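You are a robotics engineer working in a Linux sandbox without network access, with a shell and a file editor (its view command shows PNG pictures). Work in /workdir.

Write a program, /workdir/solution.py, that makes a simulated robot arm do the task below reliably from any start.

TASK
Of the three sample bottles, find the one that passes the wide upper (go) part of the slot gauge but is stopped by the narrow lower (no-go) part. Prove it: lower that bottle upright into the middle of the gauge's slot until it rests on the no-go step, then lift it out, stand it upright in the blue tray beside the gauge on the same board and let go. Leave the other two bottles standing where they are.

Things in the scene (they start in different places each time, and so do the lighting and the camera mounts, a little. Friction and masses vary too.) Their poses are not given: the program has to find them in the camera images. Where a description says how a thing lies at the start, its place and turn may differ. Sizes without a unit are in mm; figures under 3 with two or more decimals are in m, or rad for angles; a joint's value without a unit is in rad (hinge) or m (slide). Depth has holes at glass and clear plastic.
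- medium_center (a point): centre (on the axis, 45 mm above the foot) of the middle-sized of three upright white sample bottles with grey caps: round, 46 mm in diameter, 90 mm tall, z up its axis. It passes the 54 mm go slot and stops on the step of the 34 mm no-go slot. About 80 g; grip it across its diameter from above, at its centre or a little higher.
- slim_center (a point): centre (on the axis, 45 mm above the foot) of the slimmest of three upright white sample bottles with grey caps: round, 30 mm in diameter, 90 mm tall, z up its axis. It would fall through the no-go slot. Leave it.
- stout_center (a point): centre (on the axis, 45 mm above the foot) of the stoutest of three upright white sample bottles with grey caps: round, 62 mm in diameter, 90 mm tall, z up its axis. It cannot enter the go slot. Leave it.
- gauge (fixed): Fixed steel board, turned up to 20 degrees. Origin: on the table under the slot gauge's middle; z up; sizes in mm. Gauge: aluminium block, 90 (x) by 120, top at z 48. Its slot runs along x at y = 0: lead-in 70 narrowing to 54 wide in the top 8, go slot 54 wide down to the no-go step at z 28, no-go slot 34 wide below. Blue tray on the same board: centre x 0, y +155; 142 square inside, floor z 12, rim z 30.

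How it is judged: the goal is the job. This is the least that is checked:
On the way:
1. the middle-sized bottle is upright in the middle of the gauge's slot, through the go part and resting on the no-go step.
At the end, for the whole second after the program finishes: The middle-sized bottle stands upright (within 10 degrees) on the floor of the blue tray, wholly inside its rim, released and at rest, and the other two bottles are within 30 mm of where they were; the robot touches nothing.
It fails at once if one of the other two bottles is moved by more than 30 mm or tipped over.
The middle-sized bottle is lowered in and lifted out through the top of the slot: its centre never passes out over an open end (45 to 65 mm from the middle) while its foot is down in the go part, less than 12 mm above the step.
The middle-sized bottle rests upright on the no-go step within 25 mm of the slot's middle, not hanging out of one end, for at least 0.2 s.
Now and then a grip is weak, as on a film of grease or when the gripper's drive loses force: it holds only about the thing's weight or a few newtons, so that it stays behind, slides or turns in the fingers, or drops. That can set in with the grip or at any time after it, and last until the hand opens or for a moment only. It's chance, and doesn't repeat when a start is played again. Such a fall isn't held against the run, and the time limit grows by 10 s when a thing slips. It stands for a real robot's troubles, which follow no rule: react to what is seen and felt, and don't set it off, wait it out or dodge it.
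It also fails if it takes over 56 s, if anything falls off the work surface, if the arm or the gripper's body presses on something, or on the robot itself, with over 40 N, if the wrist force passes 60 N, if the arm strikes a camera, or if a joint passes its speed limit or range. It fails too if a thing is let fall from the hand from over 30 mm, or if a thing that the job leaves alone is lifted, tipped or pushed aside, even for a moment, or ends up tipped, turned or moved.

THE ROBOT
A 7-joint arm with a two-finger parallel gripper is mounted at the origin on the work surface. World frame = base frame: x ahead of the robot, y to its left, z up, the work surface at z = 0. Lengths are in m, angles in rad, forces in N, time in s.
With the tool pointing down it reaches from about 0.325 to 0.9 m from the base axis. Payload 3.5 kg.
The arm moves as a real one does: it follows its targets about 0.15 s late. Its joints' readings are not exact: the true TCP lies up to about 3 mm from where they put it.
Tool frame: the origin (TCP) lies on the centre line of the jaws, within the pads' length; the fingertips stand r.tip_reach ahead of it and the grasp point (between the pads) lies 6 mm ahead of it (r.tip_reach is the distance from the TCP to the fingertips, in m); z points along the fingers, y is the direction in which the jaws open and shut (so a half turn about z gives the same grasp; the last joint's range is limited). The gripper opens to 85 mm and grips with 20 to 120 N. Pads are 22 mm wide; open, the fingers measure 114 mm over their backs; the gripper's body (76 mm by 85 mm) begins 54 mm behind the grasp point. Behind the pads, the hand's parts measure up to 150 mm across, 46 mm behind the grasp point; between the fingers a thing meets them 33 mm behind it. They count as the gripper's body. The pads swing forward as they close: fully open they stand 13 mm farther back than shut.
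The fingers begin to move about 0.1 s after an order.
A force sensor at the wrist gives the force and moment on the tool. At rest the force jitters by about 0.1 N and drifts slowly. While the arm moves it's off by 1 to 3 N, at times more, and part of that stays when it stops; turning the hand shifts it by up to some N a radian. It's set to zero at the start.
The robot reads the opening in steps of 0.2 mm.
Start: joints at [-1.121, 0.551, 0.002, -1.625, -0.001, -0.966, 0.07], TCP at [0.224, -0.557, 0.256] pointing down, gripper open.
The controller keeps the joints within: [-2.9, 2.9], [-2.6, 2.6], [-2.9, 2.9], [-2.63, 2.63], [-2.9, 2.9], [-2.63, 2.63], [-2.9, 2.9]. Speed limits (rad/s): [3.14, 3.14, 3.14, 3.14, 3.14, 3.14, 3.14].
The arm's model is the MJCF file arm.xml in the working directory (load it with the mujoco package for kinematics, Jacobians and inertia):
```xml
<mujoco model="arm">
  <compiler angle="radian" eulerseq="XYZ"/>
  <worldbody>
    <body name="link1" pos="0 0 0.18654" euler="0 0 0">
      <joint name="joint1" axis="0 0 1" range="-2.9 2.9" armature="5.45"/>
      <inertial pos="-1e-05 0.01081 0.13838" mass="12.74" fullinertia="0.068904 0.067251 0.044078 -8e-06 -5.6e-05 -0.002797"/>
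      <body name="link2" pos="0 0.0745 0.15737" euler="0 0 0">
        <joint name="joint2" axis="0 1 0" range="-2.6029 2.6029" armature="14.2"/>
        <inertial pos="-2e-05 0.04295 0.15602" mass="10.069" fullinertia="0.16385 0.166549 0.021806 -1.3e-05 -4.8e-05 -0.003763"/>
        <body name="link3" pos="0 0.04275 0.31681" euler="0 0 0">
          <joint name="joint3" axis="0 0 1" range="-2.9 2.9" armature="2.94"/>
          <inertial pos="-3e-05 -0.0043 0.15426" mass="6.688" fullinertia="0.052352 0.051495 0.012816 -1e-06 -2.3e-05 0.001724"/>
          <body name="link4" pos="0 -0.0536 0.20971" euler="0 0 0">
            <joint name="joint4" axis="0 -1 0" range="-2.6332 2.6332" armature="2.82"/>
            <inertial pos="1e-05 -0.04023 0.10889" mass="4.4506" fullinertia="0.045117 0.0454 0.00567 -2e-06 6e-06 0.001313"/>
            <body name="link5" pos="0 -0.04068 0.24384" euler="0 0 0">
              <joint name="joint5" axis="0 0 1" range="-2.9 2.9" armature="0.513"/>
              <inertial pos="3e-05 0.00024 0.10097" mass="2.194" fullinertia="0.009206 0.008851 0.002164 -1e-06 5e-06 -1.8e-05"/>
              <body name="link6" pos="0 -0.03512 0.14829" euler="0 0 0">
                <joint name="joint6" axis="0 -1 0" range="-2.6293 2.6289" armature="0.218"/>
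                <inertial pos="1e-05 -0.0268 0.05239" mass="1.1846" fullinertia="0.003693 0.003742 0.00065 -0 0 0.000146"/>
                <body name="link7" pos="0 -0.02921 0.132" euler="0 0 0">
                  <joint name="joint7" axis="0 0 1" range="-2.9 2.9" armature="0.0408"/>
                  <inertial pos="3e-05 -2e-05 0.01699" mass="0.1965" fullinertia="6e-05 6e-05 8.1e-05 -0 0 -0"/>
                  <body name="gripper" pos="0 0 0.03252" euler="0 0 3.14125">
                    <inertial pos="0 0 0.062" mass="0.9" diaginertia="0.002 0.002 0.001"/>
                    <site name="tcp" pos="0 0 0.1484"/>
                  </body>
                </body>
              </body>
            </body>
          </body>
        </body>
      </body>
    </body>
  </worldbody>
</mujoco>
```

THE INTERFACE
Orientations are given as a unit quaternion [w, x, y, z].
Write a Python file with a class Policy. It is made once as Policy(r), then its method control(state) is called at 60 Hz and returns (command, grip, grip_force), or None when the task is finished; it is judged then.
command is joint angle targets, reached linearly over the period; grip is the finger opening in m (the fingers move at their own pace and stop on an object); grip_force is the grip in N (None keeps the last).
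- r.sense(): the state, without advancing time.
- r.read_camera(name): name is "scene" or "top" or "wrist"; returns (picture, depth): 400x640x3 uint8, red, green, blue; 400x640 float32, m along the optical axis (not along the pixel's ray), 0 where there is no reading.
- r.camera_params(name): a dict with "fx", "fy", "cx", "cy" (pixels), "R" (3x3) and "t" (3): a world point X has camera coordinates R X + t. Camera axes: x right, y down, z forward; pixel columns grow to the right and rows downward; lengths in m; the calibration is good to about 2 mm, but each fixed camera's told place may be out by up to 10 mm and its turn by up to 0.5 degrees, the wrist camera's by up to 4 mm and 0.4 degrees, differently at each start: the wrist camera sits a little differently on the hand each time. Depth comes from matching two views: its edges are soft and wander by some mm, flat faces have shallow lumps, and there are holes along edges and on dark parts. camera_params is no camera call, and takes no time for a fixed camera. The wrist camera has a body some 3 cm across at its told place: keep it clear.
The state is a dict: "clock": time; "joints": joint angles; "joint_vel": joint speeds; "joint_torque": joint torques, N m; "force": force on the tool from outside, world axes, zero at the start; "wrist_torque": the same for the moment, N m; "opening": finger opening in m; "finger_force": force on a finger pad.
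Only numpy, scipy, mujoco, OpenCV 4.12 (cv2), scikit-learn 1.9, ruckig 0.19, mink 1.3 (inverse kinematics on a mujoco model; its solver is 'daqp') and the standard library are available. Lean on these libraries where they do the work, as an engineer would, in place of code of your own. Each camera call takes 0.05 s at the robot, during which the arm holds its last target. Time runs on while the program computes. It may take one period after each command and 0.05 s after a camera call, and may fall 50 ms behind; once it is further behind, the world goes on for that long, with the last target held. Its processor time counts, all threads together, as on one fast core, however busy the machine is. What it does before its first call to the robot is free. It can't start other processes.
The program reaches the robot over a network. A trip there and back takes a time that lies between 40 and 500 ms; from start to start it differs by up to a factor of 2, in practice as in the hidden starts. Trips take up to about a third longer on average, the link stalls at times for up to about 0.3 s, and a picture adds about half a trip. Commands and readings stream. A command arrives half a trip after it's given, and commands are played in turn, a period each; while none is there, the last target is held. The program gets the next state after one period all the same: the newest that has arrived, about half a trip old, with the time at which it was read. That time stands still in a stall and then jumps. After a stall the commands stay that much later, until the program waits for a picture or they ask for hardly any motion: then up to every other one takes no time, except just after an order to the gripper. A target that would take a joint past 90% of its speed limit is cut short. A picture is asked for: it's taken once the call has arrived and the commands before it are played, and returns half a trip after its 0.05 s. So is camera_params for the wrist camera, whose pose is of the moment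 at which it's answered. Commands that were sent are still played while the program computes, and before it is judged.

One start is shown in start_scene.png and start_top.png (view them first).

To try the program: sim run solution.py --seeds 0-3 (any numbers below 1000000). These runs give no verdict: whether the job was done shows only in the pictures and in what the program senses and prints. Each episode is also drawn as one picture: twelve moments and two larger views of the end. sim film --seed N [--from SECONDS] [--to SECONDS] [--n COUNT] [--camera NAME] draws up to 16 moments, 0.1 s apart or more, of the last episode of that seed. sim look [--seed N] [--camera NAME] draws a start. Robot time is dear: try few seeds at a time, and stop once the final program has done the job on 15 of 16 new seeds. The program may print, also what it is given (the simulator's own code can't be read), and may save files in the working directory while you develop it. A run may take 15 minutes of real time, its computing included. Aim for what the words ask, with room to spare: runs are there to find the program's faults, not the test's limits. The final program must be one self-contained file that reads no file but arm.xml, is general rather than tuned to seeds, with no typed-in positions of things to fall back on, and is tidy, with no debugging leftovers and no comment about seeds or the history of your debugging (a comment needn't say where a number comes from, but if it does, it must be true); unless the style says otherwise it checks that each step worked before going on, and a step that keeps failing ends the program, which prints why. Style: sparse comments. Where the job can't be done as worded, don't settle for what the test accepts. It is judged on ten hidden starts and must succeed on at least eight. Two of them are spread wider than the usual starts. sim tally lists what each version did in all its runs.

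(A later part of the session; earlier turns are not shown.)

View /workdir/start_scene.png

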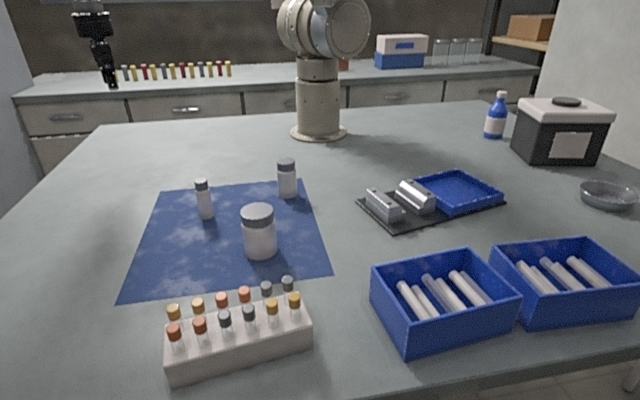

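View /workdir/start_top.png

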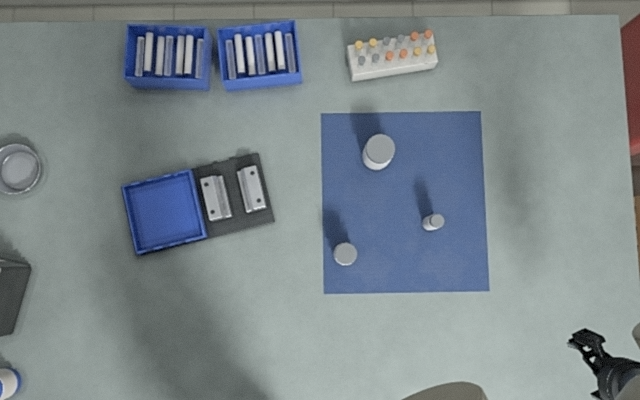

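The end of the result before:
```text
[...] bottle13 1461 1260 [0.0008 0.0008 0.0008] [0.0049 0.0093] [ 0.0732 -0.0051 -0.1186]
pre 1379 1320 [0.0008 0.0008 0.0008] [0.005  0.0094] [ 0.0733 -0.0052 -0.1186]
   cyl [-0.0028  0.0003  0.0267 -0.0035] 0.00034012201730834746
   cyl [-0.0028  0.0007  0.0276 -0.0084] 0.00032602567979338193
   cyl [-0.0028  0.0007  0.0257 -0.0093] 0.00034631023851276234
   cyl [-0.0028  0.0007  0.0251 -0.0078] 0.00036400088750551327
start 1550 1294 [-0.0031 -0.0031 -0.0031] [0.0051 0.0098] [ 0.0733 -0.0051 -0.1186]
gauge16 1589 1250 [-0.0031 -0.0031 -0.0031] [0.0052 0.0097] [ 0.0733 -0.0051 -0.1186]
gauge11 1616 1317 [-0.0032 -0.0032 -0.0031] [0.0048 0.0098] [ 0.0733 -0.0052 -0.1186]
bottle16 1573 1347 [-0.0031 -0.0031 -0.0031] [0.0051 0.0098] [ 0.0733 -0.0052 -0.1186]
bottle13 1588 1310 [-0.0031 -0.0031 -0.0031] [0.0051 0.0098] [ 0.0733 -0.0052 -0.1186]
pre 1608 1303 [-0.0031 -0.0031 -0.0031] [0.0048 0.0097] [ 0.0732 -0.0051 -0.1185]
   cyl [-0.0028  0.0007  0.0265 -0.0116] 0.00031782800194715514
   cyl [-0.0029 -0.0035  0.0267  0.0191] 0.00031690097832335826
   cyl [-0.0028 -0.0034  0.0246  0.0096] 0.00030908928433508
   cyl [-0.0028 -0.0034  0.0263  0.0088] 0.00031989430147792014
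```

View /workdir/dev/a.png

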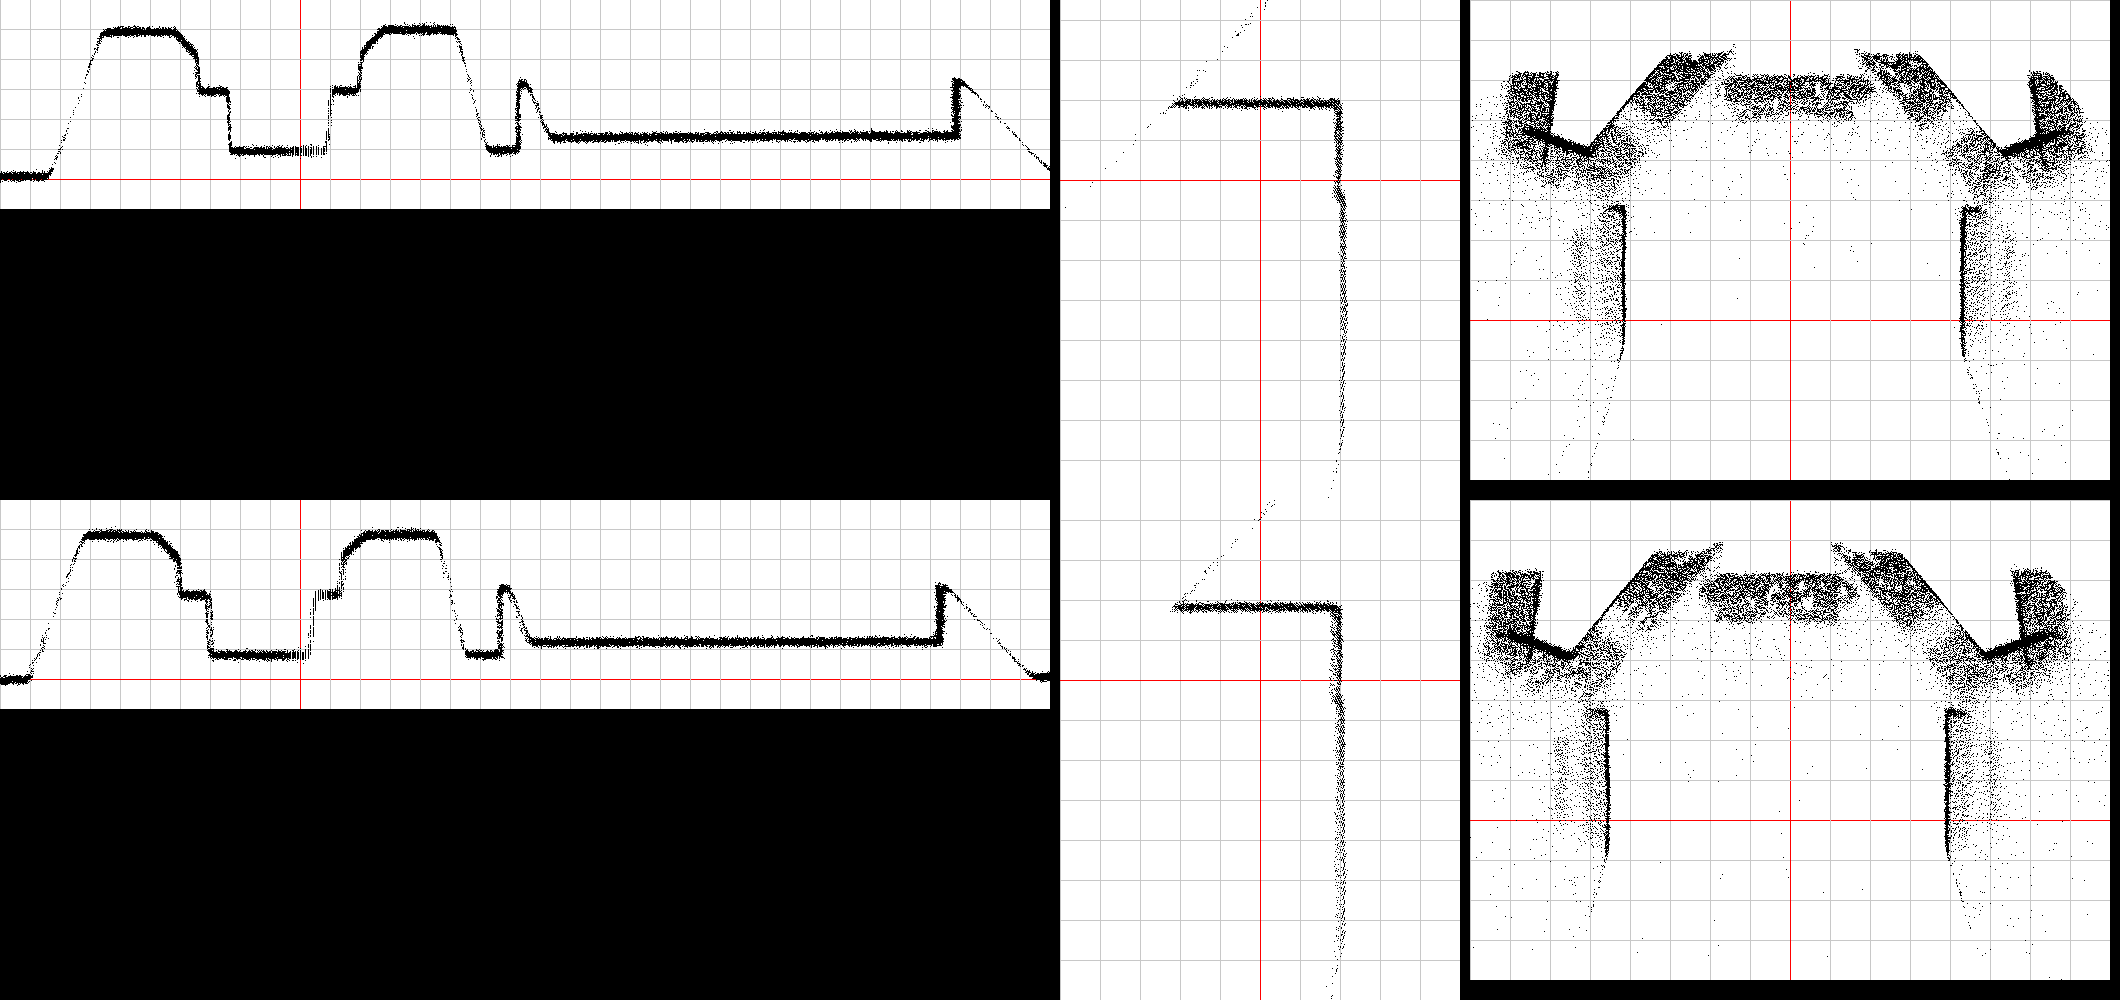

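```bash
cd /workdir; cat > solution.py <<'E'
"""Gauge the middle-sized bottle in the go/no-go slot and stand it in the tray.

The top camera gives the layout; the wrist camera measures the gauge, the bottle
and how the bottle sits in the hand. A hand pose is (x, y, z, yaw, lean).
"""
from collections import namedtuple
from itertools import product

import cv2
import mink
import mujoco
import numpy as np
from ruckig import InputParameter, Ruckig, Trajectory
from scipy import ndimage
from scipy.interpolate import CubicSpline
from scipy.optimize import least_squares
from scipy.spatial import cKDTree

DT = 1 / 60
UP = np.array([0.0, 0.0, 1.0])

DIAMETERS = (0.030, 0.046, 0.062)
RADIUS, HALF = 0.023, 0.045
PLATE_Z, STEP_Z, GAUGE_Z, FLOOR_Z, RIM_Z = 0.008, 0.028, 0.048, 0.012, 0.030
TRAY_Y, TRAY_HALF = 0.155, 0.071

OPEN, GRIP_FORCE = 0.085, 25.0
CARRY_Z = GAUGE_Z + 0.015  # height of the bottle's foot in transit
VIEW_Z = 0.16
WRIST_LENGTH = 0.313  # TCP to joint 6
MAX_TROUBLES = 6

Bottle = namedtuple('Bottle', 'centre axis')


class Trouble(Exception):
    """A step did not work; the job may try again."""


def rot2(a):
    return np.array([[np.cos(a), -np.sin(a)], [np.sin(a), np.cos(a)]])


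def heading(yaw):
    return np.array([np.cos(yaw), np.sin(yaw), 0.0])


def orientation(yaw, lean):
    """Tool axes: x along the heading, the hand leaning that way from pointing down."""
    h, c, s = heading(yaw), np.cos(lean), np.sin(lean)
    return np.column_stack([c * h - s * UP, (h[1], -h[0], 0), -c * UP - s * h])


def azimuth(p):
    return np.arctan2(p[1], p[0])


def tilt(bottle):
    return np.arccos(np.clip(bottle.axis[2], -1, 1))


def foot(bottle):
    return bottle.centre - HALF * bottle.axis


def thin(points, count):
    return points[::max(1, len(points) // count)]


def box_distance(*excess):
    """Signed distance, from how far each coordinate lies beyond its face."""
    e = np.stack(excess)
    return np.linalg.norm(np.maximum(e, 0), axis=0) + np.minimum(e.max(0), 0)


def bottle_distance(points, bottle, radius=RADIUS):
    d = points - bottle.centre
    along = d @ bottle.axis
    across = np.linalg.norm(d - along[..., None] * bottle.axis, axis=-1)
    return box_distance(across - radius, np.abs(along) - HALF)


def board_distance(local):
    """Signed distance to the table, board, gauge and tray, in the gauge's frame."""
    x, y, z = np.abs(local[..., 0]), local[..., 1], local[..., 2]
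    side, tray = np.abs(y), np.maximum(x, np.abs(y - TRAY_Y))
    jaw = box_distance(x - 0.045, np.abs(side - 0.0435) - 0.0165, z - GAUGE_Z)
    return np.min([
        z,
        box_distance(x - 0.080, np.abs(y - 0.080) - 0.155, z - PLATE_Z),
        box_distance(x - 0.045, np.abs(side - 0.0385) - 0.0215, z - STEP_Z),
        np.maximum(jaw, (z - GAUGE_Z - side + 0.035) / np.sqrt(2)),
        box_distance(tray - TRAY_HALF, z - FLOOR_Z),
        box_distance(np.abs(tray - TRAY_HALF - 0.002) - 0.002, z - RIM_Z)], axis=0)


def board_frame(points, origin, yaw):
    d = points - origin
    return np.concatenate([d[..., :2] @ rot2(yaw), d[..., 2:]], axis=-1)


def hand_outline(opening):
    """Points on the fingers, knuckles, body, wrist and camera, in the tool frame."""
    inner, tip = opening / 2, 0.025 - 0.013 * (opening / OPEN) ** 2
    fingers = product((-0.011, 0.011), (-inner - 0.014, -inner, inner, inner + 0.014),
                      np.linspace(-0.025, tip, 4))
    knuckles = product((-0.018, 0.018), np.linspace(-0.075, 0.075, 7), (-0.04, -0.07))
    body = [(radius * np.cos(a), radius * np.sin(a), -back)
            for back, radius in ((0.05, 0.044), (0.09, 0.044), (0.13, 0.044), (0.17, 0.055), (0.22, 0.06))
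            for a in np.arange(12) * np.pi / 6]
    camera = product((0.055, 0.092), (-0.024, 0.014), (-0.137, -0.1))
    return np.array([*fingers, *knuckles, *body, *camera])


def camera_cloud(depth, cam):
    v, u = np.indices(depth.shape)
    rays = np.stack([(u - cam['cx']) / cam['fx'], (v - cam['cy']) / cam['fy'], np.ones(u.shape)], -1)
    return rays * np.where(depth > 0, depth, np.nan)[..., None]


def level(cloud):
    """Shift the heights so that the table lies at z = 0."""
    p = cloud[::4, ::4].reshape(-1, 3)
    p = p[np.abs(p[:, 2]) < 0.035]
    basis = np.c_[p[:, :2], np.ones(len(p))]
    plane = np.array([0, 0, np.median(p[:, 2])])
    for tolerance in (0.01, 0.006, 0.004, 0.003):
        near = np.abs(basis @ plane - p[:, 2]) < tolerance
        plane = np.linalg.lstsq(basis[near], p[near, 2], rcond=None)[0]
    cloud[..., 2] -= cloud[..., :2] @ plane[:2] + plane[2]
    return cloud


def find_board(cloud):
    """Match the board's relief against a height map of the arm's reach."""
    cell, corner, shape = 0.003, np.array([0.1, -0.75]), (320, 500)
    p = cloud[np.isfinite(cloud[..., 2])]
    ij = np.round((p[:, :2] - corner) / cell).astype(int)
    inside = ((ij >= 0) & (ij < shape)).all(1)
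    index, size = np.ravel_multi_index(ij[inside].T, shape), np.prod(shape)
    height = np.bincount(index, p[inside, 2], size) / np.maximum(np.bincount(index, minlength=size), 1)
    height = cv2.GaussianBlur(np.clip(height, 0, 0.07).reshape(shape).astype(np.float32), (0, 0), 1)

    grid = np.stack(np.mgrid[-30:31, -55:56, 0:25], -1) * (cell, cell, 0.002) + (0, TRAY_Y / 2, 0.001)
    relief = np.pad((board_distance(grid) < 0).sum(-1) * 0.002, ((32, 32), (7, 7)))
    relief = cv2.GaussianBlur(relief.astype(np.float32), (0, 0), 1)
    footprint = np.pad(np.ones(grid.shape[:2], np.float32), ((32, 32), (7, 7)))
    matches = []
    for degrees in range(-44, 45, 4):
        template, mask = (ndimage.rotate(a, degrees, reshape=False, order=1) for a in (relief, footprint))
        error = cv2.matchTemplate(height, template, cv2.TM_SQDIFF, mask=mask) / mask.sum()
        best = np.unravel_index(error.argmin(), error.shape)
        matches.append((error[best], np.radians(degrees), best))
    error, yaw, best = min(matches)
    if error > 0.008 ** 2:
        raise Trouble('the gauge is not in the top view')
    middle = corner + (np.array(best) + len(relief) // 2) * cell
    return np.append(middle - rot2(yaw) @ (0, TRAY_Y / 2), 0), yaw


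def find_bottles(cloud):
    """The centres of the slim, middle-sized and stout bottle."""
    raised = np.nan_to_num(cloud[..., 2]) > 0.035
    labels, _ = ndimage.label(ndimage.binary_closing(raised, iterations=2))
    found = []
    for label, window in enumerate(ndimage.find_objects(labels), 1):
        p = cloud[window][(labels[window] == label) & raised[window]]
        if len(p) < 40:
            continue
        top = np.percentile(p[:, 2], 85)
        width, length = 4 * np.sqrt(np.linalg.eigvalsh(np.cov(p[:, :2].T)))
        if abs(top - 2 * HALF) < 0.012 and 0.02 < width < 0.075 and length < width + 0.035:
            centre = np.append(p[p[:, 2] > top - 0.015, :2].mean(0), HALF)
            found.append((centre, width, abs(top - 2 * HALF) + 0.1 * (length - width)))
    centres = []
    for diameter in DIAMETERS:
        fitting = [f for f in found if abs(f[1] - diameter) < 0.008]
        if not fitting:
            raise Trouble(f'no {diameter * 1000:.0f} mm bottle in the top view')
        centres.append(min(fitting, key=lambda f: abs(f[1] - diameter) + f[2])[0])
    return centres


def fit_board(points, origin, yaw):
    local = board_frame(points, origin, yaw)
    near = (np.abs(local[:, 0]) < 0.1) & (np.abs(local[:, 1] - 0.08) < 0.17) & (local[:, 2] < 0.06)
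    points = thin(points[near & (local[:, 2] > 0.018)], 2500)
    if len(points) < 500:
        raise Trouble('the gauge is not in the wrist view')

    def residual(x):
        local = board_frame(points, x[:3], x[3])
        local[:, 2] -= local[:, :2] @ x[4:]
        return board_distance(local)

    x = np.array([*origin, yaw, 0, 0])
    for scale, free in ((0.01, 4), (0.003, 4), (0.001, 6)):
        fit = least_squares(lambda v: residual(np.append(v, x[free:])), x[:free], loss='cauchy',
                            f_scale=scale, x_scale=[1, 1, 1, 10, 10, 10][:free], max_nfev=20)
        x[:free] = fit.x
    if np.mean(np.abs(fit.fun) < 0.002) < 0.7:
        raise Trouble('the wrist view does not match the gauge')
    return x[:3], x[3]


def fit_bottle(points, guesses):
    """The best fitting bottle, and the share of the points that lie on it."""
    points = thin(points, 600)
    fits = []
    for guess in guesses:
        across = np.linalg.svd(guess.axis[None])[2][1:]

        def bottle(x):
            axis = guess.axis + x[3:] @ across / HALF
            return Bottle(guess.centre + x[:3], axis / np.linalg.norm(axis))

        x = np.zeros(5)
        for scale in (0.004, 0.001):
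            fit = least_squares(lambda v: np.append(bottle_distance(points, bottle(v)), 0.05 * v), x,
                                loss='cauchy', f_scale=scale, x_scale=0.01, max_nfev=15)
            x = fit.x
        fits.append((fit.cost, bottle(x), np.mean(np.abs(fit.fun) < 0.002)))
        if fits[-1][2] > 0.95:
            break
    return min(fits, key=lambda f: f[0])[1:]


def fit_loose_bottle(points, shade):
    """Fit a bottle that may be standing, leaning or lying; its axis points to the cap."""
    top = np.percentile(points[:, 2], 95)
    middle = points.mean(0)
    long_way = np.append(np.linalg.eigh(np.cov(points[:, :2].T))[1][:, 1], 0)
    guesses = [Bottle(np.append(points[points[:, 2] > top - 0.01, :2].mean(0), top - HALF), UP)]
    guesses += [Bottle(middle - 0.015 * UP, np.cos(a) * UP + np.sin(a) * long_way)
                for a in (np.pi / 2, 1.0, -1.0, 0.5, -0.5)]
    bottle, share = fit_bottle(points, guesses)
    sign = np.sign(bottle.axis[2])
    if abs(bottle.axis[2]) < 0.7:
        along = (points - bottle.centre) @ bottle.axis
        ends = [shade[np.abs(along - end) < 0.007] for end in (0.035, -0.035)]
        if min(map(len, ends)) < 10:
            return bottle, 0.0
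        sign = 1 if np.median(ends[0]) < np.median(ends[1]) else -1
    return Bottle(bottle.centre, sign * bottle.axis), share


class Scene:
    """Everything that should stay where it is."""

    def __init__(self, cloud):
        self.origin, self.yaw = find_board(cloud)
        slim, self.medium, stout = find_bottles(cloud)
        self.others = [(slim, DIAMETERS[0] / 2), (stout, DIAMETERS[2] / 2)]
        p = cloud[::2, ::2].reshape(-1, 3)
        p = p[(p[:, 2] > 0.015) & (p[:, 2] < 0.2)]
        unknown = np.minimum(self.board_gap(p), self.others_gap(p)) > 0.014
        unknown &= bottle_distance(p, Bottle(self.medium, UP)) > 0.014
        self.clutter = cKDTree(p[unknown])
        self.shift = np.zeros(3)

    def anchor(self, origin, yaw):
        """Move the top camera's layout onto the gauge as the wrist camera sees it."""
        shift = origin - self.origin
        self.shift = self.shift + shift
        self.medium = self.medium + shift
        self.others = [(centre + shift, radius) for centre, radius in self.others]
        self.origin, self.yaw = origin, yaw

    def local(self, points):
        return board_frame(points, self.origin, self.yaw)

    def spot(self, y, z):
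        return self.origin + np.append(rot2(self.yaw) @ (0, y), z)

    def board_gap(self, points):
        return board_distance(self.local(points))

    def others_gap(self, points):
        return np.min([bottle_distance(points, Bottle(c, UP), r) for c, r in self.others], axis=0)

    def things_gap(self, points):
        clutter = self.clutter.query(points - self.shift, distance_upper_bound=0.09)[0]
        return np.minimum(self.others_gap(points), clutter)

    def hand_gap(self, pose, opening):
        points = pose[:3] + hand_outline(opening) @ orientation(*pose[3:]).T
        return self.board_gap(points).min(), self.things_gap(points).min()

    def route(self, start, goal):
        """The control point of a curve that keeps the carried bottle away from other things."""
        u = np.linspace(0, 1, 25)[:, None]
        offsets = np.stack(np.mgrid[-6:7, -6:7, :1], -1).reshape(-1, 1, 3) * 0.05
        controls = (start + goal) / 2 + offsets
        curves = (1 - u) ** 2 * start + 2 * u * (1 - u) * controls + u ** 2 * goal
        gap = self.things_gap(curves) - RADIUS
        reach = np.linalg.norm(curves[..., :2], axis=-1)
        cost = np.linalg.norm(np.diff(curves, axis=1), axis=-1).sum(1)
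        cost += 8 * np.maximum(0.055 - gap.min(1), 0) + 8 * np.maximum(0.055 - gap, 0).mean(1)
        cost += 20 * np.maximum(np.abs(reach - 0.6) - 0.24, 0).max(1)
        best = cost.argmin()
        return controls[best, 0], gap[best].min()


class Arm:
    def __init__(self):
        self.model = mujoco.MjModel.from_xml_path('arm.xml')
        self.config = mink.Configuration(self.model)
        self.tcp = mink.FrameTask('tcp', 'site', 1.0, 0.3)
        self.posture = mink.PostureTask(self.model, [0, 0, 0.004, 0, 0.002, 0, 0])
        self.posture.set_target(np.zeros(7))
        self.limits = [mink.ConfigurationLimit(self.model, min_distance_from_limits=0.06)]

    def frame(self, joints):
        self.config.update(joints)
        site = self.config.data.site('tcp')
        return site.xpos.copy(), site.xmat.reshape(3, 3).copy()

    def follow(self, joints, poses):
        """Joint angles for each of a row of nearby poses."""
        self.config.update(joints)
        row = []
        for pose in poses:
            rotation = mink.SO3.from_matrix(orientation(*pose[3:]))
            self.tcp.set_target(mink.SE3.from_rotation_and_translation(rotation, pose[:3]))
            for _ in range(8):
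                step = mink.solve_ik(self.config, [self.tcp, self.posture], 1.0, 'daqp', 1e-5,
                                     limits=self.limits)
                self.config.integrate_inplace(step, 1.0)
                if np.abs(step).max() < 0.003:
                    break
            if np.linalg.norm(self.tcp.compute_error(self.config)) > 0.003:
                raise Trouble('a pose is out of reach')
            row.append(self.config.q)
        return np.array(row)


def awkwardness(pose):
    """How far a pose puts the wrist outside its comfortable range, in m."""
    wrist = pose[:3] + WRIST_LENGTH * np.sin(pose[4]) * heading(pose[3])
    reach = np.hypot(wrist[0], wrist[1])
    twist = abs(pose[3] - azimuth(wrist))
    return max(0.36 - reach, reach - 0.82, 0) + 0.1 * max(twist - 2.0, 0)


def progress(length, speed, acceleration):
    """Jerk-limited fractions of the way, one per period."""
    spec, trajectory = InputParameter(1), Trajectory(1)
    spec.current_position, spec.target_position = [0.0], [length]
    spec.max_velocity, spec.max_acceleration, spec.max_jerk = [speed], [acceleration], [6 * acceleration]
    Ruckig(1).calculate(spec, trajectory)
    times = np.minimum(np.arange(DT, trajectory.duration + DT, DT), trajectory.duration)
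    return np.array([trajectory.at_time(t)[0][0] for t in times]) / length


class Policy:
    def __init__(self, r):
        self.r = r
        self.arm = Arm()
        self.state = r.sense()
        self.joints = np.array(self.state['joints'])
        position, axes = self.arm.frame(self.joints)
        self.pose = np.array([*position, azimuth(axes[:, 0]), 0.0])
        self.home = self.pose.copy()
        self.grip = OPEN
        self.scene = None
        self.lens = r.camera_params('wrist')
        self.mount_axes = self.lens['R'] @ axes
        self.mount = (-self.lens['t'] @ self.lens['R'] - position) @ axes
        self.held = None  # the bottle in the tool frame
        self.slipped = False
        self.last_seen = None
        self.gauged = False
        self.steps = self.job()

    def control(self, state):
        self.state = state
        try:
            next(self.steps)
        except StopIteration:
            return None
        return self.joints, self.grip, GRIP_FORCE

    def say(self, text):
        print(f"{self.state['clock']:5.1f} s  {text}")

    # The job

    def job(self):
        for _ in range(MAX_TROUBLES):
            try:
                yield from self.work()
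                self.say('done: the bottle was stopped by the no-go step and stands in the tray')
                return
            except Trouble as trouble:
                self.say(f'trouble: {trouble}')
                reason = trouble
        self.say(f'giving up after {MAX_TROUBLES} troubles, the last: {reason}')

    def work(self):
        """Carry on from wherever things stand."""
        if self.scene is None:
            yield from self.survey()
        for _ in range(4):
            if self.held is None:
                bottle = yield from self.locate()
                if self.gauged and self.in_tray(bottle):
                    return
                yield from self.pick(bottle)
            yield from self.lift()
            if not self.gauged and abs(self.held_lean()) < 0.3:
                yield from self.gauge()
            else:
                # A bottle held askew is also stood here, to be gripped anew.
                yield from self.deliver(self.scene.spot(TRAY_Y, FLOOR_Z))
                yield from self.release()
        raise Trouble('the bottle does not stay standing in the tray')

    def survey(self):
        scene = Scene(self.top_cloud())
        yield from self.go([*scene.origin[:2], VIEW_Z, scene.yaw, 0], 0.5, 1.2)
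        yield from self.settle()
        points, _ = self.wrist_cloud()
        self.centre_camera(points)
        scene.anchor(*fit_board(self.to_world(points[points[:, 2] > 0.04]), scene.origin, scene.yaw))
        self.scene, self.last_seen = scene, scene.medium

    def locate(self):
        """Find the bottle at rest, starting where it was last seen."""
        yield from self.clear_away()
        bottle = None
        for search in ('near', 'wide', 'top'):
            if search == 'top':
                yield from self.search_from_top()
            yield from self.hover(VIEW_Z + 0.14 * (search == 'wide'))
            bottle = self.see_bottle()
            if bottle is not None:
                break
        for _ in range(8):
            if bottle is None:
                break
            self.last_seen = bottle.centre
            offset = np.linalg.norm(bottle.centre[:2] - self.pose[:2])
            if offset > 0.04 or self.pose[2] > VIEW_Z + 0.05:
                yield from self.hover(VIEW_Z)
            elif tilt(bottle) < 0.05:
                return bottle
            yield from self.wait(0.25)
            before, bottle = bottle, self.see_bottle()
            if bottle is not None and np.linalg.norm(bottle.centre - before.centre) < 0.002:
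                return bottle
        raise Trouble('the bottle cannot be found at rest')

    def search_from_top(self):
        yield from self.go(self.home, 0.5, 1.2)
        yield from self.settle()
        points = self.top_cloud().reshape(-1, 3) + self.scene.shift
        points = points[(points[:, 2] > 0.02) & (points[:, 2] < 0.15)]
        points = points[(self.scene.board_gap(points) > 0.012) & (self.scene.things_gap(points) > 0.015)]
        if len(points) < 60:
            raise Trouble('the bottle is nowhere to be seen')
        company = cKDTree(points).query_ball_point(points, 0.03, return_length=True)
        self.last_seen = points[company.argmax()]

    def pick(self, bottle):
        grasp, opening = self.choose_grasp(bottle)
        back = -orientation(*grasp[3:])[:, 2]
        approach = grasp + np.append(0.045 * back, (0, 0))
        above = np.array([*approach[:2], max(approach[2], VIEW_Z - 0.03), *grasp[3:]])
        self.grip = opening
        yield from self.go(above)
        if above[2] - approach[2] > 0.02:
            yield from self.go(approach, 0.15, 0.6)
        yield from self.go(grasp, 0.08, 0.4, force_limit=8)
        yield from self.settle()
        self.grip = 0.0
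        yield from self.fingers_stop()
        if abs(self.state['opening'] - 2 * RADIUS) > 0.005:
            raise Trouble(f"the fingers closed to {self.state['opening'] * 1000:.0f} mm")
        axes = orientation(*grasp[3:])
        centre, axis = (bottle.centre - grasp[:3]) @ axes, bottle.axis @ axes
        self.held = Bottle(centre * (1, 0, 1), axis)
        self.check_hold()
        self.slipped = False

    def choose_grasp(self, bottle):
        """The grasp near the cap that leaves the hand most room."""
        facing = azimuth(bottle.centre)
        if tilt(bottle) < 0.1:
            point = bottle.centre + 0.026 * bottle.axis
            options = [(np.array([*point, self.scene.yaw + turn, 0]), OPEN, 0.004 * abs(turn))
                       for turn in np.radians(np.arange(-90, 91, 15))]
        else:
            options = []
            for half_turns, lean, rise, opening in product(
                    range(-2, 3), (0.8, 0.6, 0.4), (0, 0.007, 0.014), (OPEN, 0.07, 0.058)):
                yaw = azimuth(bottle.axis) + half_turns * np.pi
                if abs(yaw - facing) > 2.3:
                    continue
                pose = np.array([0, 0, 0, yaw, min(lean, tilt(bottle)) * (-1) ** half_turns])
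                back = -orientation(*pose[3:])[:, 2]
                pose[:3] = bottle.centre + 0.022 * bottle.axis + 0.006 * back + rise * UP
                options.append((pose, opening, 0.01 * (0.8 - lean) + 0.3 * rise + 0.06 * (OPEN - opening)))
        scored = []
        for pose, opening, cost in options:
            board, things = self.scene.hand_gap(pose, opening)
            board = min(board, self.scene.hand_gap(pose, 2 * RADIUS)[0])
            if board > 0 and things > 0.004:
                room = 2 * min(board, 0.004) + min(things, 0.035)
                scored.append((room - cost - 0.3 * awkwardness(pose), pose, opening))
        if not scored:
            raise Trouble('no room for the hand at the bottle')
        return max(scored, key=lambda s: s[0])[1:]

    def lift(self):
        """Raise the bottle straight up; if it slips on the way, put it back."""
        start = self.held_in_world()
        for _ in range(3):
            rise = self.carry_height() + HALF - self.held_in_world().centre[2]
            if rise < 0.004:
                return
            yield from self.go(self.pose + (0, 0, rise, 0, 0), 0.1, 0.4)
            yield from self.wait(0.1)
            slipped_before = self.slipped
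            self.check_hold()
            upright = max(tilt(start), tilt(self.held_in_world())) < 0.3
            from_rest = self.scene.board_gap(foot(start) + RADIUS * np.array(
                [heading(a) for a in np.arange(8) * np.pi / 4])).min() < 0.003
            if self.slipped and not slipped_before and upright and from_rest:
                yield from self.set_down(foot(start))
                yield from self.release()
                raise Trouble('the bottle slipped on the way up')

    def gauge(self):
        felt = yield from self.deliver(self.scene.spot(0, STEP_Z))
        yield from self.wait(0.5)
        self.check_hold()
        bottle = self.held_in_world()
        error = self.scene.local(foot(bottle)) - STEP_Z * UP
        if np.any(np.abs(error) > (0.015, 0.006, 0.002)) or tilt(bottle) > 0.07:
            raise Trouble(f'the bottle is not on the step: off by {np.round(error * 1000)} mm')
        self.gauged = felt or self.slipped
        if not self.gauged:
            raise Trouble('the step did not stop the bottle')
        self.say(f'the bottle rests on the no-go step, off its middle by {np.round(error * 1000, 1)} mm')
        if self.slipped:
            yield from self.release()

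    def deliver(self, spot):
        """Carry the bottle upright to a spot and set it down; True if the contact was felt."""
        lean, centre = -self.held_lean(), self.held_in_world().centre
        yaw, end_yaw = self.pose[3], self.scene.yaw
        if abs(lean - self.pose[4]) > 0.05:
            first = self.pose[4]
            turns = np.radians(np.arange(-120, 121, 15)) + azimuth(centre)
            turned = min(turns, key=lambda t: 0.01 * abs(t - yaw) + awkwardness(self.holding(centre, t, lean)))
            yield from self.move(lambda u: self.holding(
                centre, yaw + u * (turned - yaw), first + u * (lean - first)), 0.25, 0.6)
            yaw = turned
        if abs(lean) >= 0.3:
            def cost(turn):
                pose = self.holding(spot + HALF * UP, turn, lean)
                return 0.01 * abs(turn - yaw) + awkwardness(pose) - min(0.025, *self.scene.hand_gap(pose, OPEN))
            end_yaw = min(np.radians(np.arange(-120, 121, 15)) + azimuth(spot), key=cost)

        start, goal = centre - HALF * UP, np.append(spot[:2], self.carry_height())
        control, gap = self.scene.route(start, goal)
        if gap < 0.012:
            over = np.append(start[:2], 2 * HALF + 0.03)
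            yield from self.go(self.holding(over + HALF * UP, yaw, lean), 0.1, 0.4)
            start, goal = over, np.append(spot[:2], over[2])
            control = (start + goal) / 2
        yield from self.move(lambda u: self.holding(
            (1 - u) ** 2 * start + 2 * u * (1 - u) * control + u ** 2 * goal + HALF * UP,
            yaw + u * (end_yaw - yaw), lean), 0.25, 0.6)
        yield from self.wait(0.15)
        self.check_hold()
        return (yield from self.set_down(spot))

    def set_down(self, spot):
        """Lower in stages, looking for slip in between, then feel for the surface."""
        for height, speed in ((None, 0.1), (0.012, 0.08), (0.003, 0.03)):
            present = foot(self.held_in_world())[2] - spot[2]
            height = present if height is None else min(height, present)
            pose = self.holding(spot + (HALF + height) * UP, self.pose[3], -self.held_lean())
            if np.abs(pose - self.pose).max() > 0.003 or height < present:
                yield from self.go(pose, speed, 0.35, force_limit=10)
            if height == 0.012:
                self.check_hold()
        yield from self.settle()
        return (yield from self.touch(0.007))

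    def touch(self, depth):
        """Creep down until the load comes on, then keep only a light press."""
        free = []
        for _ in range(6):
            free.append(self.state['force'][2])
            yield
        start = self.pose.copy()
        ends = self.arm.follow(self.joints, [start, start - (0, 0, depth, 0, 0)])
        travel = 0.0
        for _ in range(int(5 / DT)):
            self.check_opening()
            reached = start[2] - self.arm.frame(self.state['joints'])[0][2]
            felt = self.state['force'][2] - np.mean(free) > 2.5
            # The target never leads the reading by much, which bounds the force if the link stalls.
            travel = reached + 0.0001 if felt else min(travel + 0.0035 * DT, max(reached + 0.001, travel))
            self.joints = ends[0] + travel / depth * (ends[1] - ends[0])
            self.pose = start - (0, 0, travel, 0, 0)
            yield
            if felt or travel >= depth:
                return felt
        raise Trouble('the arm does not follow')

    def release(self):
        self.last_seen = self.held_in_world().centre
        yield from self.wait(0.25)
        self.held = None
        yield from self.clear_away()

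    def clear_away(self):
        """Open the hand and back it out to viewing height."""
        if self.grip == 0.0:
            self.grip = OPEN if self.scene.hand_gap(self.pose, OPEN)[0] > 0.003 else 0.058
            yield from self.fingers_stop()
        if self.pose[2] < VIEW_Z - 0.01:
            if abs(self.pose[4]) > 0.1:
                back = -orientation(*self.pose[3:])[:, 2]
                yield from self.go(self.pose + np.append(0.055 * back, (0, 0)), 0.12, 0.5)
            yield from self.go([*self.pose[:2], VIEW_Z, *self.pose[3:]], 0.2, 0.6)
        self.grip = OPEN

    def in_tray(self, bottle):
        x, y, z = self.scene.local(foot(bottle)) - (0, TRAY_Y, FLOOR_Z)
        return max(abs(x), abs(y)) < TRAY_HALF - RADIUS + 0.002 and abs(z) < 0.005 and tilt(bottle) < 0.08

    # The bottle in the hand

    def held_lean(self):
        return np.arctan2(self.held.axis[0], -self.held.axis[2])

    def held_in_world(self):
        axes = orientation(*self.pose[3:])
        return Bottle(self.pose[:3] + axes @ self.held.centre, axes @ self.held.axis)

    def holding(self, centre, yaw, lean):
        """The hand pose that puts the held bottle's centre at a point."""
        return np.array([*(centre - orientation(yaw, lean) @ self.held.centre), yaw, lean])

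    def carry_height(self):
        return self.scene.origin[2] + CARRY_Z + 0.025 * abs(np.sin(self.held_lean()))

    def lose_bottle(self):
        self.last_seen = self.arm.frame(self.state['joints'])[0]
        self.held = None
        raise Trouble('the bottle has left the fingers')

    def check_opening(self):
        if self.held is not None and self.state['opening'] < 2 * RADIUS - 0.012:
            self.lose_bottle()

    def check_hold(self):
        """Measure how the bottle sits between the pads and note whether it has slipped."""
        points, _ = self.wrist_cloud()
        self.check_opening()
        points = points[(np.abs(points[:, 1]) < 0.018) & (points[:, 2] > -0.034)
                        & (np.linalg.norm(points, axis=1) < 0.11)]
        world = self.to_world(points)
        points = points[(self.scene.board_gap(world) > 0.005) & (self.scene.others_gap(world) > 0.005)]
        if np.sum(np.linalg.norm(points, axis=1) < 0.04) < 100:
            self.lose_bottle()
        lean = self.held_lean()
        axes = [np.array([np.sin(a), 0, -np.cos(a)]) for a in lean + np.array([0, 0.5, -0.5, 1, -1])]
        guesses = [self.held] + [Bottle(0.01 * UP - 0.04 * axis, axis) for axis in axes]
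        seen, share = fit_bottle(points, guesses)
        if share < 0.6:
            raise Trouble('the bottle in the hand cannot be made out')
        if np.linalg.norm(seen.centre - self.held.centre) > 0.0025 or seen.axis @ self.held.axis < np.cos(0.07):
            self.slipped = True
        self.held = seen

    # Cameras

    def top_cloud(self):
        cam = self.r.camera_params('top')
        return level((camera_cloud(self.r.read_camera('top')[1], cam) - cam['t']) @ cam['R'])

    def wrist_cloud(self):
        """Points in the tool frame and their brightness, without the smear at depth edges."""
        picture, depth = self.r.read_camera('wrist')
        self.state = self.r.sense()
        kernel = np.ones((3, 3), np.uint8)
        spread = cv2.dilate(depth, kernel) - cv2.erode(np.where(depth > 0, depth, np.inf), kernel)
        keep = ((depth > 0) & (spread < 0.04 * depth))[::2, ::2]
        lens = {key: self.lens[key] / 2 for key in ('fx', 'fy', 'cx', 'cy')}
        points = camera_cloud(depth[::2, ::2], lens)[keep] @ self.mount_axes + self.mount
        return points, picture[::2, ::2][keep].mean(1)

    def to_world(self, points):
        position, axes = self.arm.frame(self.state['joints'])
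        return position + points @ axes.T

    def centre_camera(self, points):
        """Correct the camera's sideways place: the open pads lie evenly about the TCP."""
        x, y, z = points.T
        pads = (np.abs(x) < 0.02) & (np.abs(np.abs(y) - 0.045) < 0.011) & (np.abs(z + 0.002) < 0.012)
        left, right = y[pads & (y > 0)], y[pads & (y < 0)]
        if min(len(left), len(right)) > 40:
            offset = (np.percentile(left, 25) + np.percentile(right, 75)) / 2
            self.mount[1] -= offset
            points[:, 1] -= offset

    def see_bottle(self):
        points, shade = self.wrist_cloud()
        world = self.to_world(points)
        keep = (points[:, 2] > 0.025) & (world[:, 2] > self.scene.origin[2] + 0.008) & (world[:, 2] < 0.15)
        world, shade = world[keep], shade[keep]
        keep = (self.scene.board_gap(world) > 0.006) & (self.scene.things_gap(world) > 0.012)
        world, shade = world[keep], shade[keep]
        if len(world) < 100:
            return None
        sample = thin(world, 500)
        core = sample[cKDTree(sample).query_ball_point(sample, 0.04, return_length=True).argmax()]
        near = np.linalg.norm(world - core, axis=1) < 0.09
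        if near.sum() < 100:
            return None
        bottle, share = fit_loose_bottle(world[near], shade[near])
        return bottle if share > 0.7 else None

    # Motion

    def hover(self, z):
        spot = self.last_seen[:2]
        spot = spot * np.clip(np.linalg.norm(spot), 0.36, 0.85) / np.linalg.norm(spot)
        pose = np.array([*spot, z, self.scene.yaw, 0])
        if np.abs(pose - self.pose).max() > 0.015:
            yield from self.go(pose)
        yield from self.settle()

    def go(self, pose, speed=0.4, acceleration=1.0, force_limit=15):
        start, change = self.pose.copy(), np.asarray(pose) - self.pose
        yield from self.move(lambda u: start + u * change, speed, acceleration, force_limit)

    def move(self, path, speed, acceleration, force_limit=15):
        """Follow path(0..1); stop if the bottle is lost and back off if something is hit."""
        def pace(values, knots):
            return np.abs(np.diff(values, axis=0)).max() * (len(knots) - 1)

        rough = np.array([path(u) for u in np.linspace(0, 1, 9)])
        length = 8 * np.linalg.norm(np.diff(rough * (1, 1, 1, 0.15, 0.25), axis=0), axis=1).max()
        knots = np.linspace(0, 1, 4 + int(length / 0.03))
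        poses = np.array([path(u) for u in knots])
        joints = np.vstack([self.joints, self.arm.follow(self.joints, poses[1:])])
        length = max(length, pace(joints, knots) * speed / 1.8, 1e-4)
        row = CubicSpline(knots, np.hstack([joints, poses]))(progress(length, speed, acceleration))
        before = np.array(self.state['force'])
        for i, target in enumerate(row):
            self.check_opening()
            force = np.array(self.state['force'])
            if min(np.linalg.norm(force - before), np.linalg.norm(force)) > force_limit:
                for target in row[:i][::-1][:30]:
                    self.joints, self.pose = target[:7], target[7:]
                    yield
                yield from self.settle()
                if self.held is not None:
                    self.check_hold()
                raise Trouble(f'the hand met {np.linalg.norm(force):.0f} N on its way')
            self.joints, self.pose = target[:7], target[7:]
            yield

    def wait(self, seconds):
        for _ in range(round(seconds / DT)):
            self.check_opening()
            yield

    def settle(self):
        still = 0
        for _ in range(round(1.5 / DT)):
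            close = np.abs(self.state['joints'] - self.joints).max() < 0.001
            still = still + 1 if close else 0
            if still >= 4:
                return
            yield from self.wait(DT)

    def fingers_stop(self):
        """Wait until the fingers have reached their opening or rest on something."""
        start, recent = self.state['clock'], []
        while self.state['clock'] < start + 1.8:
            opening, clock = self.state['opening'], self.state['clock']
            recent.append((clock, opening))
            if abs(opening - self.grip) < 0.002:
                return
            steady = all(abs(o - opening) < 0.0005 for t, o in recent if t > clock - 0.15)
            if steady and clock > start + 0.4 and abs(opening - recent[0][1]) > 0.003:
                return
            yield
E
cat > dev/off.py <<'E'
import sys,pickle,glob,time,numpy as np
sys.path.insert(0,'.')
from solution import *
np.set_printoptions(precision=4,suppress=True)
for f in sorted(glob.glob('dev/g_*.pkl')):
    D=pickle.load(open(f,'rb')); im,d,c=D['top']; t=time.time(); s=Scene(level((camera_cloud(d,c)-c['t'])@c['R'])); print(s.origin,s.yaw,s.medium,s.clutter.n,time.time()-t)
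    t=time.time();print('   route',s.route(np.append(s.medium[:2],.063),s.spot(0,.063)),time.time()-t)
    for pf in glob.glob('dev/p_*.pkl'):
        pics,log=pickle.load(open(pf,'rb'))
        if np.linalg.norm(pics['info'][0]-s.origin[:2])>.008: continue
        class R:
            n='start'
            def sense(s): return pics[s.n][3]
            def camera_params(s,n): return pics[s.n][2]
            def read_camera(s,n): return pics[s.n][:2]
        r=R();p=Policy(r);o,y=s.origin,s.yaw
        for r.n in('gauge11','gauge16'):
            t=time.time();pts,_=p.wrist_cloud();p.centre_camera(pts);W=p.to_world(pts[pts[:,2]>.04]);fb=fit_board(W,o,y);print(fb,p.mount,time.time()-t)
        for k in range(6):
            print('    ',fit_board(W,fb[0]+np.random.uniform(-1,1,3)*(.02,.02,.005),fb[1]+np.random.uniform(-.06,.06)))
        s.anchor(*fb);p.scene=s
        L=s.local(W);k=(np.abs(L[:,2]-.008)<.002)&(np.abs(L[:,0])<.12)&(np.abs(L[:,1]-.08)<.18);print('plate',np.percentile(L[k,:2],[.1,99.9],axis=0))
        for r.n in('bottle16','bottle13'):
            t=time.time();b=p.see_bottle();print(b,s.medium,time.time()-t)
        t=time.time();print(p.choose_grasp(b),time.time()-t)
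        p.held=Bottle(np.array([0,0,.026]),-UP)
        for r.n in('grip','lift','press'):
            t=time.time();p.check_hold();print(p.held,p.slipped,time.time()-t)
E
OMP_NUM_THREADS=1 python3 dev/off.py
```

```text
[ 0.5404 -0.0473  0.    ] 0.06981317007977318 [ 0.6723 -0.2101  0.045 ] 3458 0.28778743743896484
   route (array([ 0.5563, -0.0787,  0.063 ]), np.float64(0.023972982250586014)) 0.0033426284790039062
[0.5076 0.0725 0.    ] -0.2792526803190927 [ 0.5366 -0.288   0.045 ] 2907 0.26372861862182617
   route (array([ 0.5721, -0.0077,  0.063 ]), np.float64(0.030896012637420783)) 0.004261493682861328
[0.5645 0.1042 0.    ] 0.3490658503988659 [ 0.5138 -0.2624  0.045 ] 3103 0.24313616752624512
   route (array([ 0.4391, -0.0791,  0.063 ]), np.float64(0.025131673463965387)) 0.003463268280029297
(array([0.5658, 0.0881, 0.0004]), np.float64(0.3050616558307687)) [ 0.0733 -0.002  -0.1186] 0.05443406105041504
(array([0.5655, 0.0884, 0.0003]), np.float64(0.30501671742596825)) [ 0.0733 -0.002  -0.1186] 0.07086896896362305
     (array([0.5655, 0.0884, 0.0003]), np.float64(0.3048222398286059))
     (array([0.5655, 0.0885, 0.0003]), np.float64(0.30515640868995914))
     (array([0.5656, 0.0886, 0.0004]), np.float64(0.3061035478605875))
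     (array([0.5655, 0.0884, 0.0003]), np.float64(0.3047439057736886))
     (array([0.5655, 0.0884, 0.0003]), np.float64(0.3049397638852066))
     (array([0.5654, 0.0883, 0.0003]), np.float64(0.304754969384082))
plate [[-0.0797 -0.0691]
 [ 0.0796  0.2322]]
Bottle(centre=array([ 0.5176, -0.2774,  0.0453]), axis=array([-0.0124, -0.0118,  0.9999])) [ 0.5148 -0.2781  0.0453] 0.01867222785949707
Bottle(centre=array([ 0.518 , -0.2774,  0.0453]), axis=array([-0.0157, -0.0061,  0.9999])) [ 0.5148 -0.2781  0.0453] 0.01865530014038086
(array([ 0.5175, -0.2775,  0.0713,  0.0432,  0.    ]), 0.085) 0.009155988693237305
Bottle(centre=array([-0.0024,  0.0001,  0.0266]), axis=array([-0.0156, -0.0061, -0.9999])) True 0.014328241348266602
Bottle(centre=array([-0.0024,  0.0002,  0.0266]), axis=array([-0.0161, -0.0092, -0.9998])) True 0.012294769287109375
Bottle(centre=array([-0.0024,  0.0002,  0.0266]), axis=array([-0.0132, -0.0061, -0.9999])) True 0.012763500213623047
[0.5715 0.0052 0.    ] -0.3490658503988659 [ 0.4253 -0.1608  0.045 ] 2935 0.22487854957580566
   route (array([ 0.4984, -0.0778,  0.063 ]), np.float64(0.14238906681305738)) 0.003668546676635742
(array([0.5624, 0.0024, 0.0017]), np.float64(-0.3475867572229237)) [ 0.0732 -0.006  -0.1186] 0.04397153854370117
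(array([0.5624, 0.0028, 0.0017]), np.float64(-0.3459007663682374)) [ 0.0732 -0.0059 -0.1186] 0.07750988006591797
     (array([0.5624, 0.0028, 0.0017]), np.float64(-0.3460926506217083))
     (array([0.5623, 0.0029, 0.0017]), np.float64(-0.3460082966813307))
     (array([0.5624, 0.0029, 0.0017]), np.float64(-0.3457314615366212))
     (array([0.5624, 0.0028, 0.0017]), np.float64(-0.3460013314191196))
     (array([0.5624, 0.0028, 0.0017]), np.float64(-0.34588822312486245))
     (array([0.5624, 0.0028, 0.0017]), np.float64(-0.3458811108105136))
plate [[-0.0789 -0.0684]
 [ 0.0797  0.2345]]
Bottle(centre=array([ 0.4141, -0.1623,  0.0467]), axis=array([-0.0137,  0.0007,  0.9999])) [ 0.4162 -0.1631  0.0467] 0.024786949157714844
Bottle(centre=array([ 0.4144, -0.1626,  0.0467]), axis=array([-0.0184, -0.0008,  0.9998])) [ 0.4162 -0.1631  0.0467] 0.02485346794128418
(array([ 0.4139, -0.1626,  0.0726, -0.3459,  0.    ]), 0.085) 0.0100555419921875
Bottle(centre=array([-0.0023, -0.0004,  0.0256]), axis=array([-0.0141,  0.0086, -0.9999])) False 0.015503883361816406
Bottle(centre=array([-0.0023, -0.0003,  0.0257]), axis=array([-0.0151,  0.0085, -0.9999])) False 0.012753725051879883
Bottle(centre=array([-0.0024, -0.0003,  0.0256]), axis=array([-0.0132,  0.0059, -0.9999])) False 0.013833999633789062
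[0.5872 0.1153 0.    ] -0.13962634015954636 [ 0.4043 -0.1568  0.045 ] 2959 0.2639162540435791
   route (array([ 0.4957, -0.0208,  0.063 ]), np.float64(0.15018956010815943)) 0.004538059234619141
[0.5736 0.0425 0.    ] -0.2792526803190927 [ 0.5719 -0.3097  0.045 ] 3369 0.22807931900024414
   route (array([ 0.5228, -0.0836,  0.063 ]), np.float64(0.02648005239994526)) 0.003034830093383789
```

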